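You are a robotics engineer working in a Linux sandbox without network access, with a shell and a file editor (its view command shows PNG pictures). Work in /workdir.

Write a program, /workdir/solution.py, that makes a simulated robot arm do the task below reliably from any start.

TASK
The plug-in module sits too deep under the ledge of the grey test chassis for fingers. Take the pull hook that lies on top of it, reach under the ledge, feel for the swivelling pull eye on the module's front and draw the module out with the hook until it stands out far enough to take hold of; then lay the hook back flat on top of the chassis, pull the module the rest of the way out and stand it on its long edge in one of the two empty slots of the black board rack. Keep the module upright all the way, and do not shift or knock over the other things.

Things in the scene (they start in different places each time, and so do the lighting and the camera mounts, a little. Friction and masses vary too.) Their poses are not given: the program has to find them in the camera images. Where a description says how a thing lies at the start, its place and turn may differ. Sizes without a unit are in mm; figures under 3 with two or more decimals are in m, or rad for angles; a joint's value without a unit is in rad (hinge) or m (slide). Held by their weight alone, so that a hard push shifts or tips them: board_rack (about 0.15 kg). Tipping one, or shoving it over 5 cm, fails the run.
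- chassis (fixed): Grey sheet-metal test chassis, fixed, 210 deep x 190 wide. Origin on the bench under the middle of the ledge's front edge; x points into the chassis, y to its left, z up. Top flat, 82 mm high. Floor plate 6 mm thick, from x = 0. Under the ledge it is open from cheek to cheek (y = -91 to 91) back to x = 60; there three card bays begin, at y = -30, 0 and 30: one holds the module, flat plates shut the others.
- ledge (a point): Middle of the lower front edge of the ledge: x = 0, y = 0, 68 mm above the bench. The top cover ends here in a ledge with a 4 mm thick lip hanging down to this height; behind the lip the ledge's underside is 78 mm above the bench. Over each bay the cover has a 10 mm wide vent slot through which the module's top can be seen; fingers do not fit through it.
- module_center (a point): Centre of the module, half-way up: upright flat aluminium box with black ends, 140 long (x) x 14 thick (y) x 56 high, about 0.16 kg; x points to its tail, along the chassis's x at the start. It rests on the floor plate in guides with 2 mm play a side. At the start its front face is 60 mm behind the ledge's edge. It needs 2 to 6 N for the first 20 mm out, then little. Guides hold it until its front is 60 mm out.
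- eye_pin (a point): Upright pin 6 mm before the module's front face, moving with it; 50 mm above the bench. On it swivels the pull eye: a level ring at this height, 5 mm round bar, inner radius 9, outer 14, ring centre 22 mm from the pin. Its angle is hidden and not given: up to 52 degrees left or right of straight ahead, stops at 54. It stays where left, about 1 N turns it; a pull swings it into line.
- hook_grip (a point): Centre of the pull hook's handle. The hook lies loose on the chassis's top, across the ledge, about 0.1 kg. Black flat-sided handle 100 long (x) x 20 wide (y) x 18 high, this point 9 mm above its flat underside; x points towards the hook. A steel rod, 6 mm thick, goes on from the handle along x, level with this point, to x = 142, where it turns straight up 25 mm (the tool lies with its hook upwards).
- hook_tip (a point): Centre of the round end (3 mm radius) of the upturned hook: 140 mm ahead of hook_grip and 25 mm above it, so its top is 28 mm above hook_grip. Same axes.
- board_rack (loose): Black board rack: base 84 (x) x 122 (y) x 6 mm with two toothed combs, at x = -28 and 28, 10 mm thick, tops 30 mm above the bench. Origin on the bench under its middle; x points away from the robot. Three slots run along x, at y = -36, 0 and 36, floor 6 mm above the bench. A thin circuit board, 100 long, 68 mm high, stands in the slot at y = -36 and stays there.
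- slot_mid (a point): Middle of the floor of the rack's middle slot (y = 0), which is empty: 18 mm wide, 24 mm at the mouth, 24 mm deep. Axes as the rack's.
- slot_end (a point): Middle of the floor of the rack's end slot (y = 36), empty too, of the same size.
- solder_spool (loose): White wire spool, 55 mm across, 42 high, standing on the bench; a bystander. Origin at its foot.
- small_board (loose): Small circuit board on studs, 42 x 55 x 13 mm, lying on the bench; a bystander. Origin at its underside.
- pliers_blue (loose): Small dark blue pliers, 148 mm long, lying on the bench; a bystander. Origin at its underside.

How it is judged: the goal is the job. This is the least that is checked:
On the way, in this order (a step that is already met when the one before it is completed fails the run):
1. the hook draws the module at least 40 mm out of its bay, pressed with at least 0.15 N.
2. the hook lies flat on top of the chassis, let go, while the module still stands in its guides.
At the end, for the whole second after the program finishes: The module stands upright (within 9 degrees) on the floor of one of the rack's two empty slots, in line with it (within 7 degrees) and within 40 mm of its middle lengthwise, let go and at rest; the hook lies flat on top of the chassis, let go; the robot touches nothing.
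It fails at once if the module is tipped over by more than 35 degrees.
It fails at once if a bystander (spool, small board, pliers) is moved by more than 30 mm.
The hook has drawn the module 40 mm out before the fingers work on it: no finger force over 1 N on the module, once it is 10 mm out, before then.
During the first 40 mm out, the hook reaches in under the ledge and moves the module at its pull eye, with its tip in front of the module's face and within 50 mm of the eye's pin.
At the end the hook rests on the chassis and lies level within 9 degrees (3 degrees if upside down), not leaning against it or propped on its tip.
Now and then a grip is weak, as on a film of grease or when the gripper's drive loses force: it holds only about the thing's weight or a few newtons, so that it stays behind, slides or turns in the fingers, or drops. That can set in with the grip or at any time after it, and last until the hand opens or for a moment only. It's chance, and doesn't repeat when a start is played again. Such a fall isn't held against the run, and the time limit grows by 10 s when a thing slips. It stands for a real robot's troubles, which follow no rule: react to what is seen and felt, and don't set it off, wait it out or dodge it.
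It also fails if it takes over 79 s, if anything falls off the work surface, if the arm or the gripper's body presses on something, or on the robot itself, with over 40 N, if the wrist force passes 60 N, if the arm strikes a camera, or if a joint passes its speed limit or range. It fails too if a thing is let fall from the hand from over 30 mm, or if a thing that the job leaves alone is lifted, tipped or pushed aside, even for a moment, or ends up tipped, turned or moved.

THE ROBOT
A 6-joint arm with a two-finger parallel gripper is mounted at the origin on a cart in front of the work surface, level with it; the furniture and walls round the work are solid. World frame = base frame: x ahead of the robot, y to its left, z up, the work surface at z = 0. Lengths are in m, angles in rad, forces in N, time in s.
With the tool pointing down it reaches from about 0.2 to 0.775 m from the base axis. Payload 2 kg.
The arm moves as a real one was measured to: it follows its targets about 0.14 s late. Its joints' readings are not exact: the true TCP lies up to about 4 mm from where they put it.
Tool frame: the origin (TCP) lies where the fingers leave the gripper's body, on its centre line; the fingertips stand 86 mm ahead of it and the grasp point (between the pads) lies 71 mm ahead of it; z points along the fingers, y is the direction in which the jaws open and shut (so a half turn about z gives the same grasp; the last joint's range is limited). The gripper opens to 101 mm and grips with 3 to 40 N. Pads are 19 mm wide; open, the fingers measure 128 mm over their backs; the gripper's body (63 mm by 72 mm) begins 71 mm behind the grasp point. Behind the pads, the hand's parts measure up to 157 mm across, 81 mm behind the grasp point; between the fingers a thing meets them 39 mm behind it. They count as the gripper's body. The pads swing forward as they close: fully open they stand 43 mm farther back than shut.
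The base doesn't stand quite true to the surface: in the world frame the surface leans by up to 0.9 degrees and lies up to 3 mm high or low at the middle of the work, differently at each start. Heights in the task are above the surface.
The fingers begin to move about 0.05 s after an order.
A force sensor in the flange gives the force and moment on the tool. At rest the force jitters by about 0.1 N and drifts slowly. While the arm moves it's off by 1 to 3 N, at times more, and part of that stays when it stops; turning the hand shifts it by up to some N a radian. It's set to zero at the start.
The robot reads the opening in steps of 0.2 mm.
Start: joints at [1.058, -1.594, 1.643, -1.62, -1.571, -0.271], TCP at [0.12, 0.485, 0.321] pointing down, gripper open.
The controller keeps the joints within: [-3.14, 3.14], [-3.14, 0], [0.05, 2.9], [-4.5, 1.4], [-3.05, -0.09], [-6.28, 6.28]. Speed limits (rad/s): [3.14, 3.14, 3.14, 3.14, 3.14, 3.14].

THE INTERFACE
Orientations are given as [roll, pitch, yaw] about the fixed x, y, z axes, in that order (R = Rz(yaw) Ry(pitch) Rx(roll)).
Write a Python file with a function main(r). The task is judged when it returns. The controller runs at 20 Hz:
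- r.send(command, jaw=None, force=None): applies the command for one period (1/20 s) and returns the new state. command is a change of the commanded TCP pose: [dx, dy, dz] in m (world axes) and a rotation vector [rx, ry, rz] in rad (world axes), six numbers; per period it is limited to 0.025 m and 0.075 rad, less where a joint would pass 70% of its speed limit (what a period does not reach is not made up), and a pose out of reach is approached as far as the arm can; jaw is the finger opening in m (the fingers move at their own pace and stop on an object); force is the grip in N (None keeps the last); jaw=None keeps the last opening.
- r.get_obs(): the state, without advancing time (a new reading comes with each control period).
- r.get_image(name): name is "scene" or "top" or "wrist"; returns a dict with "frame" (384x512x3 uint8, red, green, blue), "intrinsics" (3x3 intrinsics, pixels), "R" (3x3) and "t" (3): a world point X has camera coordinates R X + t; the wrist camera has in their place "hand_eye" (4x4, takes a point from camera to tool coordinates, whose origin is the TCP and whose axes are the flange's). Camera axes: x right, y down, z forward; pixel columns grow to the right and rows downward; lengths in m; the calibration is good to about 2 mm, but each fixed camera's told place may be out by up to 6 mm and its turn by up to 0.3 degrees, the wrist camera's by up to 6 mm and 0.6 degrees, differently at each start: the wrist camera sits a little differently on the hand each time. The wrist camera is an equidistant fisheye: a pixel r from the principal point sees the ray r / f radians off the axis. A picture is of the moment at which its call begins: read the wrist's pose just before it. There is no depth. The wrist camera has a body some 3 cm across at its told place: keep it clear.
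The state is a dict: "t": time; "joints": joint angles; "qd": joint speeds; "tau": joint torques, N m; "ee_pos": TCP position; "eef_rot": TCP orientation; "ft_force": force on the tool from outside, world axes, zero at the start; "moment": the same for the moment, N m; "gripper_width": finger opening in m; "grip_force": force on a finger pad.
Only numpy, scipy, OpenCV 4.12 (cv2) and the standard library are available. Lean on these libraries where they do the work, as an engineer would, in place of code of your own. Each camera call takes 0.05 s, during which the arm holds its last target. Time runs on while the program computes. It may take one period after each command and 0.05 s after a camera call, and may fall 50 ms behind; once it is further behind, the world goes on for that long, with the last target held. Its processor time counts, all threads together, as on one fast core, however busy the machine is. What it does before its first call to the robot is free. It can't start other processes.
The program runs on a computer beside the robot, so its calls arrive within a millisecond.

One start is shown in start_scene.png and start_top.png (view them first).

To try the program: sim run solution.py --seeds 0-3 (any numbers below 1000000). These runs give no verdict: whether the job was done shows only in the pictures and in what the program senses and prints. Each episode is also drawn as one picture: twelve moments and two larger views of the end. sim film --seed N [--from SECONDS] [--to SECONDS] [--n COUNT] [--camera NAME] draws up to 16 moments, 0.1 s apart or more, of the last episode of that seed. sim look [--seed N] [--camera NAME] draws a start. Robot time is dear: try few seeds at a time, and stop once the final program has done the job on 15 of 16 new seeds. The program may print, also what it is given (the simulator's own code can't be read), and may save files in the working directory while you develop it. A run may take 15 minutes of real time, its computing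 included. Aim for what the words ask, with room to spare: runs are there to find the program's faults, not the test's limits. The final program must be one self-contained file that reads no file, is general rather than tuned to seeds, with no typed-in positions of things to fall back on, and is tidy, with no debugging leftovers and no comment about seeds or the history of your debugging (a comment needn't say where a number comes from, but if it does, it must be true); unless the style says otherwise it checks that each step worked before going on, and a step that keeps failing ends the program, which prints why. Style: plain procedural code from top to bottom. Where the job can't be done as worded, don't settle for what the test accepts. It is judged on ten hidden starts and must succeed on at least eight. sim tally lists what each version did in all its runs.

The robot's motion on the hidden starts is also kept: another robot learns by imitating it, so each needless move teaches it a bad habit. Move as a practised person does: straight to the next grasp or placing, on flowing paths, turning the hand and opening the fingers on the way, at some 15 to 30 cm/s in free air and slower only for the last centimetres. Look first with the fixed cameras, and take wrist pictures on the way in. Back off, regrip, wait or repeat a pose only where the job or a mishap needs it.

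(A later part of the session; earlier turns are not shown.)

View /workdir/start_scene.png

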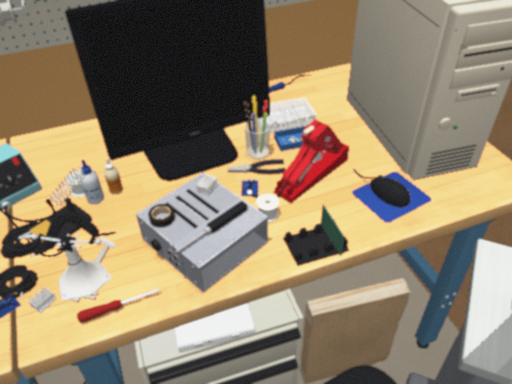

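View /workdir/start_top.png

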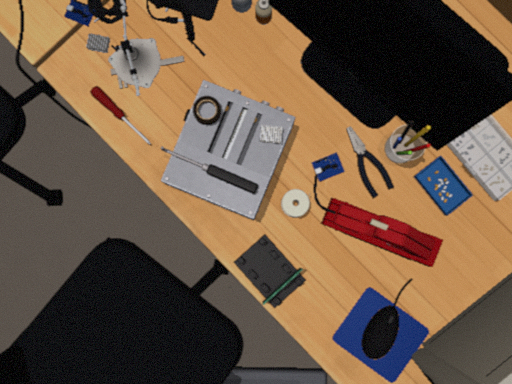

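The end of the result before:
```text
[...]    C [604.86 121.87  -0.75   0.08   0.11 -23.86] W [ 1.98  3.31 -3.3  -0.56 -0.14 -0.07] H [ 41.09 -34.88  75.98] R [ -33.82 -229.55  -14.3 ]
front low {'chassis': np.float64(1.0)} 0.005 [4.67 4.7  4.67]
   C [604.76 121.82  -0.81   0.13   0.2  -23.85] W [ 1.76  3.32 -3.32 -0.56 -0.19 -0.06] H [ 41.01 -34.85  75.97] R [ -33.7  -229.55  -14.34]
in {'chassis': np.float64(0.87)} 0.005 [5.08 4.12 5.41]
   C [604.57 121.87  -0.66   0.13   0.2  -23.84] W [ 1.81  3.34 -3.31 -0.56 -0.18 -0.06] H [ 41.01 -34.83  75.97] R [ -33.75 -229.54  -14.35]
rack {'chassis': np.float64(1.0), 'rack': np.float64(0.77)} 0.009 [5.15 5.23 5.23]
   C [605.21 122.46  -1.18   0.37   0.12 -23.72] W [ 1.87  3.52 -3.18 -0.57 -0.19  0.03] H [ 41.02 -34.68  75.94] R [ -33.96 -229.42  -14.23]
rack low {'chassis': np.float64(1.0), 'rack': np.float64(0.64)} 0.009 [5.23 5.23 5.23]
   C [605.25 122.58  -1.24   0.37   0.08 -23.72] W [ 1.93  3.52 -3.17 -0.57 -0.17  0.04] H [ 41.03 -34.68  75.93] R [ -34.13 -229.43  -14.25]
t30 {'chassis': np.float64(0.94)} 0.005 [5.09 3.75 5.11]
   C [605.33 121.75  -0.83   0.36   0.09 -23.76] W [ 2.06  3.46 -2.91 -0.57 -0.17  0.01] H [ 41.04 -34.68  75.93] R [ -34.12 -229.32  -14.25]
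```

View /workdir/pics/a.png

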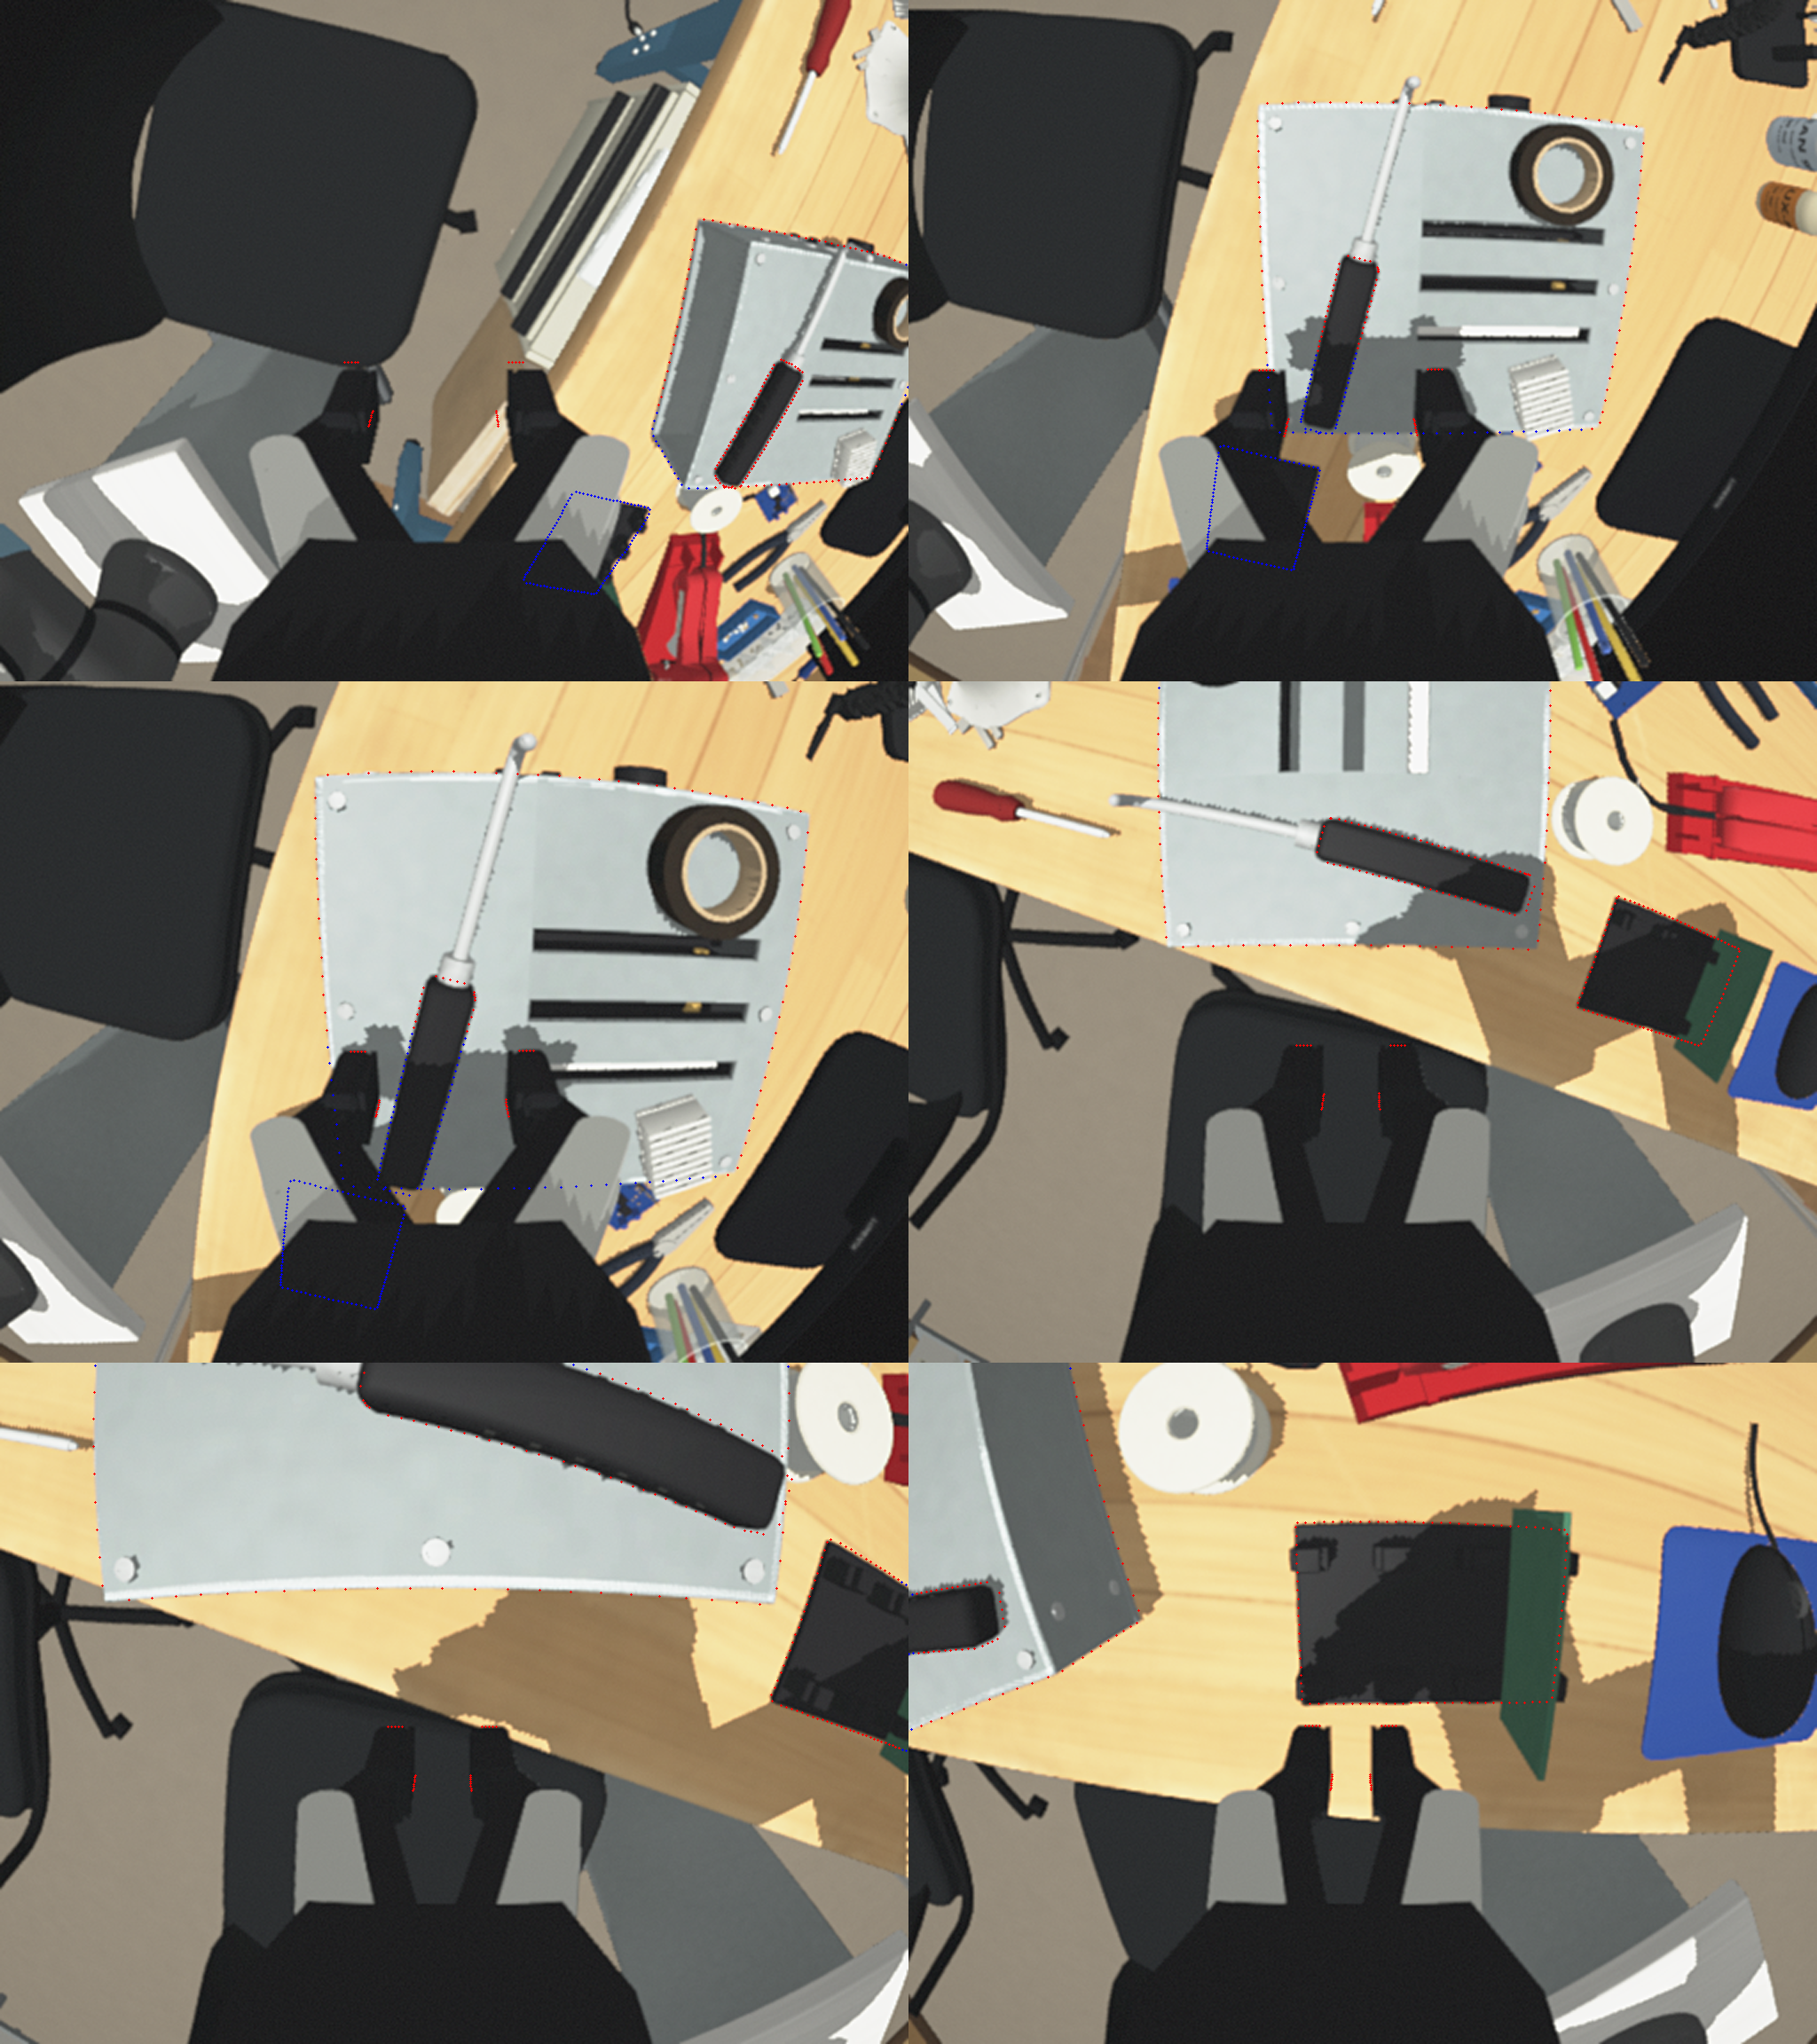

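```bash
cd /workdir/dev; sed -i "/print(round(score,2),end=' ')/d" p1_vision.py
cat > p2_task.py <<'E'


# ---------------------------------------------------------------- free room on the bench

MAP_X, MAP_Y = np.arange(-340, 160, 2) * MM, np.arange(-400, 260, 2) * MM


def map_room(view):
    """Two maps, in the chassis's frame, of the distance to the nearest thing on the bench:
    one without the chassis and one without the rack."""
    wood = woodiness(plan_view(view, POSE["chassis"], MAP_X, MAP_Y, 36 * MM))
    _, labels, stats, _ = cv2.connectedComponentsWithStats((wood > 0.8).astype(np.uint8))
    largest = labels == 1 + np.argmax(stats[1:, cv2.CC_STAT_AREA])
    bench = np.zeros(wood.shape, np.uint8)
    cv2.fillConvexPoly(bench, cv2.convexHull(cv2.findNonZero(largest.astype(np.uint8))), 1)
    bench = cv2.erode(bench, np.ones((3, 3)))
    things = cv2.morphologyEx(bench * (wood < 0.6), cv2.MORPH_OPEN, np.ones((3, 3))).astype(bool)
    grid = np.stack(np.meshgrid(MAP_X, MAP_Y, [0.0], indexing="ij"), -1)[:, :, 0]
    chassis = np.all(abs(grid - (105 * MM, 0, 0)) < np.array([116, 106, 1]) * MM, -1)
    rack = np.all(abs(carry(inv(POSE["rack"]), grid)[..., :2]) < np.array([58, 71]) * MM, -1)
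    return [(cv2.distanceTransform((~(things & ~own)).astype(np.uint8), cv2.DIST_L2, 0) - 0.5) * 2 * MM
            for own in (chassis, rack)]


def clearance(room, poses, discs):
    """Least gap to the mapped things of discs (x, y, radius) carried along poses (x, y, yaw)."""
    poses, discs = np.atleast_2d(poses)[:, None], np.asarray(discs)
    cos, sin = np.cos(poses[..., 2]), np.sin(poses[..., 2])
    x = poses[..., 0] + cos * discs[:, 0] - sin * discs[:, 1]
    y = poses[..., 1] + sin * discs[:, 0] + cos * discs[:, 1]
    cells = np.stack([y - MAP_Y[0], x - MAP_X[0]], -1).astype(np.float32) / (2 * MM)
    return np.min(cv2.remap(room, cells, None, cv2.INTER_LINEAR, borderMode=cv2.BORDER_REPLICATE) - discs[:, 2])


MODULE_DISCS = np.array([(x, y, 0) for x in range(-70, 71, 4) for y in (-7, 7)]) * MM
HOOK_DISCS = np.array([(-x, 0, 3 if x < 72 else 10) for x in range(0, 191, 5)]       # from the tip backwards
                      + [(-115, y, 13) for y in (-18, 18)]) * MM                    # the fingers
GUIDE_MOUTH = 80 * MM


def lane_pose(bay, front, swing):
    """(x, y, yaw) of the module on its way out, turned by up to `swing` as far as its guides allow."""
    engaged = np.clip(front + 140 * MM - GUIDE_MOUTH, 1e-3, None)
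    yaw = np.sign(swing) * min(abs(swing), 0.8 * 4 * MM / engaged)
    pivot = GUIDE_MOUTH + engaged / 2
    return np.array([front + 70 * MM, bay + (front + 70 * MM - pivot) * np.tan(yaw), yaw])


def plan_lane(room, bay):
    """The least swing that takes the module out past whatever stands in front of the chassis."""
    swings = sorted(np.arange(-14, 15) * DEG, key=abs)
    fronts = np.arange(0, -152, -4) * MM
    gaps = np.array([clearance(room, [lane_pose(bay, f, s) for f in fronts], MODULE_DISCS) for s in swings])
    if gaps.max() < 1.5 * MM:
        raise Stop("a bystander blocks the module's only way out and must not be moved")
    print("lane", gaps[0], gaps.max())
    return swings[np.argmax(gaps >= min(6 * MM, gaps.max() - 0.5 * MM))]


def pull_path(bay, swing, start, end):
    """Where the hook's tip goes, (x, y), to draw the module's front from x = start to x = end."""
    poses = [lane_pose(bay, front, swing) for front in np.linspace(start, end, 6)]
    return [p[:2] - 104 * MM * heading(p[2]) for p in poses]


def plan_hook(room, bay, swing, stand_out):
    """The hook's least slant, and the side to which it sweeps the eye, that keep it clear of everything."""
    options, gaps = [], []
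    for slant in sorted(np.arange(-45, 46, 5) * DEG, key=abs):
        for side in (1, -1):
            corners = np.array([(-15 * MM, bay - side * 40 * MM), (43 * MM, bay - side * 40 * MM),
                                (41 * MM, bay + side * 21 * MM), *pull_path(bay, swing, 45 * MM, -stand_out)])
            tips = np.vstack([np.linspace(a, b, 10) for a, b in zip(corners, corners[1:])])
            options.append((slant, side))
            gaps.append(clearance(room, np.c_[tips, np.full(len(tips), slant)], HOOK_DISCS))
    if max(gaps) < 2 * MM:
        raise Stop("there is no room to reach in with the hook")
    print("hook gap", max(gaps))
    return options[np.argmax(np.array(gaps) >= min(10 * MM, max(gaps) - 0.5 * MM))]


def plan_slot(room):
    """The module's place in the rack, in the rack's frame: the end slot's middle if there is room."""
    spots = [frame(x * MM, y * MM, 34 * MM) for y in (36, 0) for x in (0, -7, -14, 7, 14)]
    gaps = np.array([clearance(room, six(POSE["rack"] @ s)[[0, 1, 5]], MODULE_DISCS) for s in spots])
    return spots[np.argmax(gaps >= min(10 * MM, gaps.max()))]


# ---------------------------------------------------------------- motion

COMMANDED = np.eye(4)       # the hand's commanded pose
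FORCES = []
ACCELERATION, TURN_RATE = 0.9, 1.0
FAST, BRISK, SLOW = 0.28, 0.15, 0.04


def send(r, pose, jaw=None, force=None):
    """Command the hand towards a pose for one period, inside the controller's step limits."""
    old, new = COMMANDED @ inv(HAND_IN_TOOL), pose @ inv(HAND_IN_TOOL)
    shift, turn = new[:3, 3] - old[:3, 3], Rotation.from_matrix(new[:3, :3] @ old[:3, :3].T).as_rotvec()
    share = 1 / max(1, np.linalg.norm(shift) / 0.021, np.linalg.norm(turn) / 0.068)
    old[:3, 3] += share * shift
    old[:3, :3] = Rotation.from_rotvec(share * turn).as_matrix() @ old[:3, :3]
    COMMANDED[:] = old @ HAND_IN_TOOL
    obs = r.send(share * np.r_[shift, turn], jaw=jaw, force=force)
    FORCES.append(np.array(obs["ft_force"]))
    return obs


def hold(r, seconds, jaw=None, force=None):
    for _ in range(round(seconds / PERIOD)):
        obs = send(r, COMMANDED, jaw, force)
    return obs


def move(r, base, legs, held="hand", jaw=None, look=None, feel=None):
    """Take the hand, or the thing it holds, through poses given in a body's frame, rounding the corners.

    legs: (pose, speed) pairs. The path follows the estimate as pictures improve it.
    look(r, leg) is called a few times a second; a true result stops the move.
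    feel = (leg, direction, newtons): from that leg on, stop at this much force against the direction.
    Returns "done", "seen" or "felt".
    """
    start = six(COMMANDED)

    def targets():
        grip = np.eye(4) if held == "hand" else inv(POSE[held])
        poses = np.array([start] + [six(world(base) @ pose @ grip) for pose, _ in legs])
        poses[:, 5] = np.unwrap(poses[:, 5])
        return poses

    goal = aim = targets()
    spans = np.diff(goal, axis=0)
    durations = np.maximum(np.linalg.norm(spans[:, :3], axis=1) / [speed for _, speed in legs],
                           np.linalg.norm(spans[:, 3:], axis=1) / TURN_RATE) + 1e-3
    rates = np.pad(spans / durations[:, None] * (1, 1, 1, 0.25, 0.25, 0.25), ((1, 1), (0, 0)))
    blends = np.maximum(np.linalg.norm(np.diff(rates, axis=0), axis=1) / ACCELERATION, 0.15)
    durations = np.maximum(durations, (blends[:-1] + blends[1:]) / 2)
    corners = blends[0] / 2 + np.r_[0, np.cumsum(durations)]
    began = r.get_obs()["t"]
    clock, next_look, tare = 0.0, 0.15, None
    while clock < corners[-1] + blends[-1] / 2 or abs(goal - aim)[-1, :3].max() > 0.3 * MM:
        clock = min(clock + 1.35 * PERIOD, r.get_obs()["t"] - began + PERIOD)
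        phase = (clock - corners) / blends + 0.5
        inside = np.clip(phase, 0, 1)
        ramps = blends * (inside ** 3 - inside ** 4 / 2 + np.maximum(phase - 1, 0))
        aim = aim + 0.35 * (goal - aim)
        obs = send(r, frame(*(start + (-np.diff(ramps) / durations) @ np.diff(aim, axis=0))), jaw)
        leg = np.searchsorted(corners[1:-1], clock - 0.14)
        if feel and leg >= feel[0]:
            if tare is None:
                tare = np.median(FORCES[-5:], axis=0)
            if (tare - FORCES[-1]) @ world(base)[:3, :3] @ feel[1] > feel[2]:
                send(r, hand_pose(obs))
                return "felt"
        if look and clock >= next_look:
            next_look = clock + 0.3
            if look(r, leg):
                return "seen"
            goal = targets()
    return "done"


def observe(r, names):
    """Take a wrist picture and refine the estimate of the named bodies."""
    view = snap(r, "wrist")
    loosen("chassis", 0.3, 0.02)
    view["fits"] = fit(view, names, 3)
    return view


def grip(r, name, width):
    """Close on a thing; if it is there, it belongs to the hand's frame from now on, squared up by the pads."""
    obs = hold(r, 0.15, jaw=0.0, force=40)
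    for _ in range(20):
        previous, obs = obs, hold(r, PERIOD)
        if abs(obs["gripper_width"] - previous["gripper_width"]) < 0.1 * MM and obs["grip_force"] > 1:
            break
    print("grip", obs["t"], obs["gripper_width"], obs["grip_force"])
    if abs(obs["gripper_width"] - width) > 3 * MM:
        return False
    x, y, z, _, pitch, yaw = six(inv(hand_pose(obs)) @ world(name))
    print("in hand", x, y, z, pitch, yaw)
    place(name, "hand", frame(x, 0, z, pitch=pitch), 0.5, 0.3)
    return True


def release(r, name, jaw):
    obs = hold(r, 0.3, jaw=jaw)
    place(name, "chassis", inv(POSE["chassis"]) @ hand_pose(obs) @ POSE[name], (2, 2, 0.3), (0.2, 0.2, 2))


# ---------------------------------------------------------------- the job

HOOK_HOLD = frame(25 * MM, 0, -5.5 * MM)      # the fingertips on the handle, by the hook's centre of mass
Z_SWEEP, Z_UNDER, Z_HOOKED, Z_CLEAR = 52 * MM, 39.5 * MM, 58 * MM, 132 * MM     # heights of the hook's tip
UP, DOWN = np.array([0, 0, 1.0]), np.array([0, 0, -1.0])


def raised(pose, height):
    return frame(z=height) @ pose


def tip_at(xy, z, slant):
    return frame(*xy, z, yaw=slant) @ frame(*-TIP)


def main(r):
    COMMANDED[:] = hand_pose(r.get_obs())
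    top = snap(r, "top")
    find_chassis_and_rack(top)
    find_hook(top)
    lane_room, rack_room = map_room(top)
    votes = [bay_brightness(top)]

    def look_on_way_in(r, leg):
        offset = (inv(world("hook")) @ hand_pose(r.get_obs()))[:3, 3]
        if np.hypot(*offset[:2]) < 0.16 and offset[2] > 20 * MM:
            close = np.hypot(*offset[:2]) < 0.06
            view = observe(r, ["chassis", "hook"] + ["hand"] * close)
            print(view["fits"], bay_brightness(view))
            votes.append(bay_brightness(view))

    move(r, "hook", [(raised(HOOK_HOLD, 0.085), FAST), (raised(HOOK_HOLD, 0.015), BRISK), (HOOK_HOLD, SLOW)],
         jaw=42 * MM, look=look_on_way_in)
    rest = POSE["hook"].copy()
    grip(r, "hook", 20 * MM)
    bay = BAYS[np.argmax(np.sum(votes, 0))]
    swing = plan_lane(lane_room, bay)
    stand_out = 42 * MM
    slant, side = plan_hook(lane_room, bay, swing, stand_out)
    print("plan", bay, swing / DEG, slant / DEG, side)
    y0 = bay - side * 40 * MM

    def look(r, leg):
        observe(r, ["chassis"])
    move(r, "chassis", [(raised(rest, 16 * MM), BRISK), (tip_at((-15 * MM, y0), Z_CLEAR, slant), FAST),
                        (tip_at((-15 * MM, y0), Z_SWEEP, slant), BRISK), (tip_at((43 * MM, y0), Z_SWEEP, slant), 0.1)], "hook", look=look)
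    res = move(r, "chassis", [(tip_at((41 * MM, bay - side * 6 * MM), Z_SWEEP, slant), 0.05),
                              (tip_at((41 * MM, bay + side * 9 * MM), Z_SWEEP, slant), 0.015)], "hook", feel=(0, np.array([0, side, 0]), 3.5))
    tip = carry(inv(POSE["chassis"]) @ COMMANDED @ POSE["hook"], TIP)
    print("sweep", res, r.get_obs()["t"], tip, side * (tip[1] - bay))
    eye = np.array([41 * MM, bay + side * 19 * MM])
    back = tip[:2] - (0, side * 2 * MM)
    res = move(r, "chassis", [(tip_at(back, Z_UNDER, slant), 0.06), (tip_at(eye, Z_UNDER, slant), 0.06),
                              (tip_at(eye, Z_HOOKED, slant), 0.03)], "hook", feel=(2, UP, 2.5))
    print("rise", res, r.get_obs()["t"])
    path = pull_path(bay, swing, 45 * MM, -stand_out)
    res = move(r, "chassis", [(tip_at(p, Z_HOOKED, slant), 0.05 if i < 2 else 0.1) for i, p in enumerate(path)], "hook", look=look,
               feel=(0, np.array([-1, 0, 0]), 14))
    print("pull", res, r.get_obs()["t"])
    pose = lane_pose(bay, -stand_out, swing)
    place("module", "chassis", frame(pose[0], pose[1], 34 * MM, yaw=pose[2]), (3, 2, 0.3), (0.5, 0.1, 2))
    eye = path[-1] + 5 * MM * heading(pose[2])
    out = eye - 26 * MM * heading(slant)
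    move(r, "chassis", [(tip_at(eye, Z_HOOKED - 2 * MM, slant), 0.04), (tip_at(eye, Z_UNDER, slant), 0.07), (tip_at(out, Z_UNDER, slant), 0.1),
                        (tip_at(out, Z_CLEAR, slant), FAST), (raised(rest, 16 * MM), FAST), (raised(rest, 0.7 * MM), SLOW)], "hook", look=look)
    hold(r, 0.1)
    release(r, "hook", 36 * MM)
    here = inv(POSE["chassis"]) @ COMMANDED
    hold_ = frame(-70 * MM + stand_out - 16 * MM, 0, 12 * MM)

    def look(r, leg):
        view = observe(r, ["chassis", "module"])
        print(view["fits"], six(POSE["module"]) * 1000)
    move(r, "module", [(inv(POSE["module"]) @ raised(here, 32 * MM), BRISK), (raised(hold_, 72 * MM), FAST), (raised(hold_, 20 * MM), BRISK), (hold_, 0.06)], look=look)
    grip(r, "module", 14 * MM)
    #PLAY
    legs = []
    for front in (-60 * MM, -100 * MM, -150 * MM):
        x, y, yaw = lane_pose(bay, front, swing)
        legs.append((frame(x, y, 35.5 * MM, yaw=yaw), 0.12))
    legs.append((raised(legs[-1][0], 45 * MM), BRISK))
    slot = plan_slot(rack_room)

    def look(r, leg):
        loosen("rack", 0.3, 0.1)
        view = observe(r, ["chassis", "rack"])
        print(view["fits"], six(POSE["rack"]) * 1000)
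    legs = [(inv(POSE["rack"]) @ p, s) for p, s in legs]
    res = move(r, "rack", legs + [(raised(slot, 45 * MM), 0.2), (raised(slot, 10 * MM), 0.08), (raised(slot, 0.5 * MM), 0.03)], "module", look=look)
    hold(r, 0.1)
    release(r, "module", 40 * MM)
    move(r, "chassis", [(raised(inv(POSE["chassis"]) @ COMMANDED, 70 * MM), BRISK)])
    look(r, 0)
E
cat > rec.py <<'E'


import pickle as _pk, time as _tm
_main = main
class _Rec:
    def __init__(s, r): s.r = r; s.log = []; s.pics = []
    def get_obs(s): return s.r.get_obs()
    def send(s, c, jaw=None, force=None):
        o = s.r.send(c, jaw=jaw, force=force); s.log.append((o, COMMANDED.copy(), dict(POSE), dict(PARENT))); return o
    def get_image(s, n):
        o = s.r.get_obs(); c = s.r.get_image(n); s.pics.append((n, o, c, len(s.log))); return c
def main(r):
    R = _Rec(r); tag = "%.4f" % r.get_obs()["ft_force"][0]
    try: _main(R)
    finally:
        R.send(np.zeros(6))
        tag = "%d" % (abs(R.pics[0][2]["t"][0]) * 1e6)
        print("REC", tag)
        _pk.dump(dict(log=R.log, pics=R.pics), open("/workdir/dev/data/r_%s.pkl" % tag, "wb"))
E
cat p1_vision.py p2_task.py rec.py > try.py; cd ..; time sim run dev/try.py --seeds 0
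```

```text
seed 0: stopped at 2.48 s: the program stopped with an error, or used up its computing time (2.48 s, 0.08 s of it while the program computed)
  peaks (forces smoothed over 0.04 s; joint_speed as a share of its limit): {'wrist_N': 1.19, 'joint_speed': 0.19}
  printed:
    Traceback (most recent call last):
      File "/workdir/dev/try.py", line 623, in main
        try: _main(R)
             ~~~~~^^^
      File "/workdir/dev/try.py", line 548, in main
        move(r, "hook", [(raised(HOOK_HOLD, 0.085), FAST), (raised(HOOK_HOLD, 0.015), BRISK), (HOOK_HOLD, SLOW)],
        ~~~~^^^^^^^^^^^^^^^^^^^^^^^^^^^^^^^^^^^^^^^^^^^^^^^^^^^^^^^^^^^^^^^^^^^^^^^^^^^^^^^^^^^^^^^^^^^^^^^^^^^^^
      File "/workdir/dev/try.py", line 482, in move
        if look(r, leg):
           ~~~~^^^^^^^^
      File "/workdir/dev/try.py", line 544, in look_on_way_in
        view = observe(r, ["chassis", "hook"] + ["hand"] * close)
                                                ~~~~~~~~~^~~~~~~
    TypeError: can't multiply sequence by non-int of type 'numpy.bool'
    REC 41108
seed 0 drawn, picture: /workdir/pics/film_42_0.png
1 run

real	0m16.269s
user	0m0.025s
sys	0m0.030s
```

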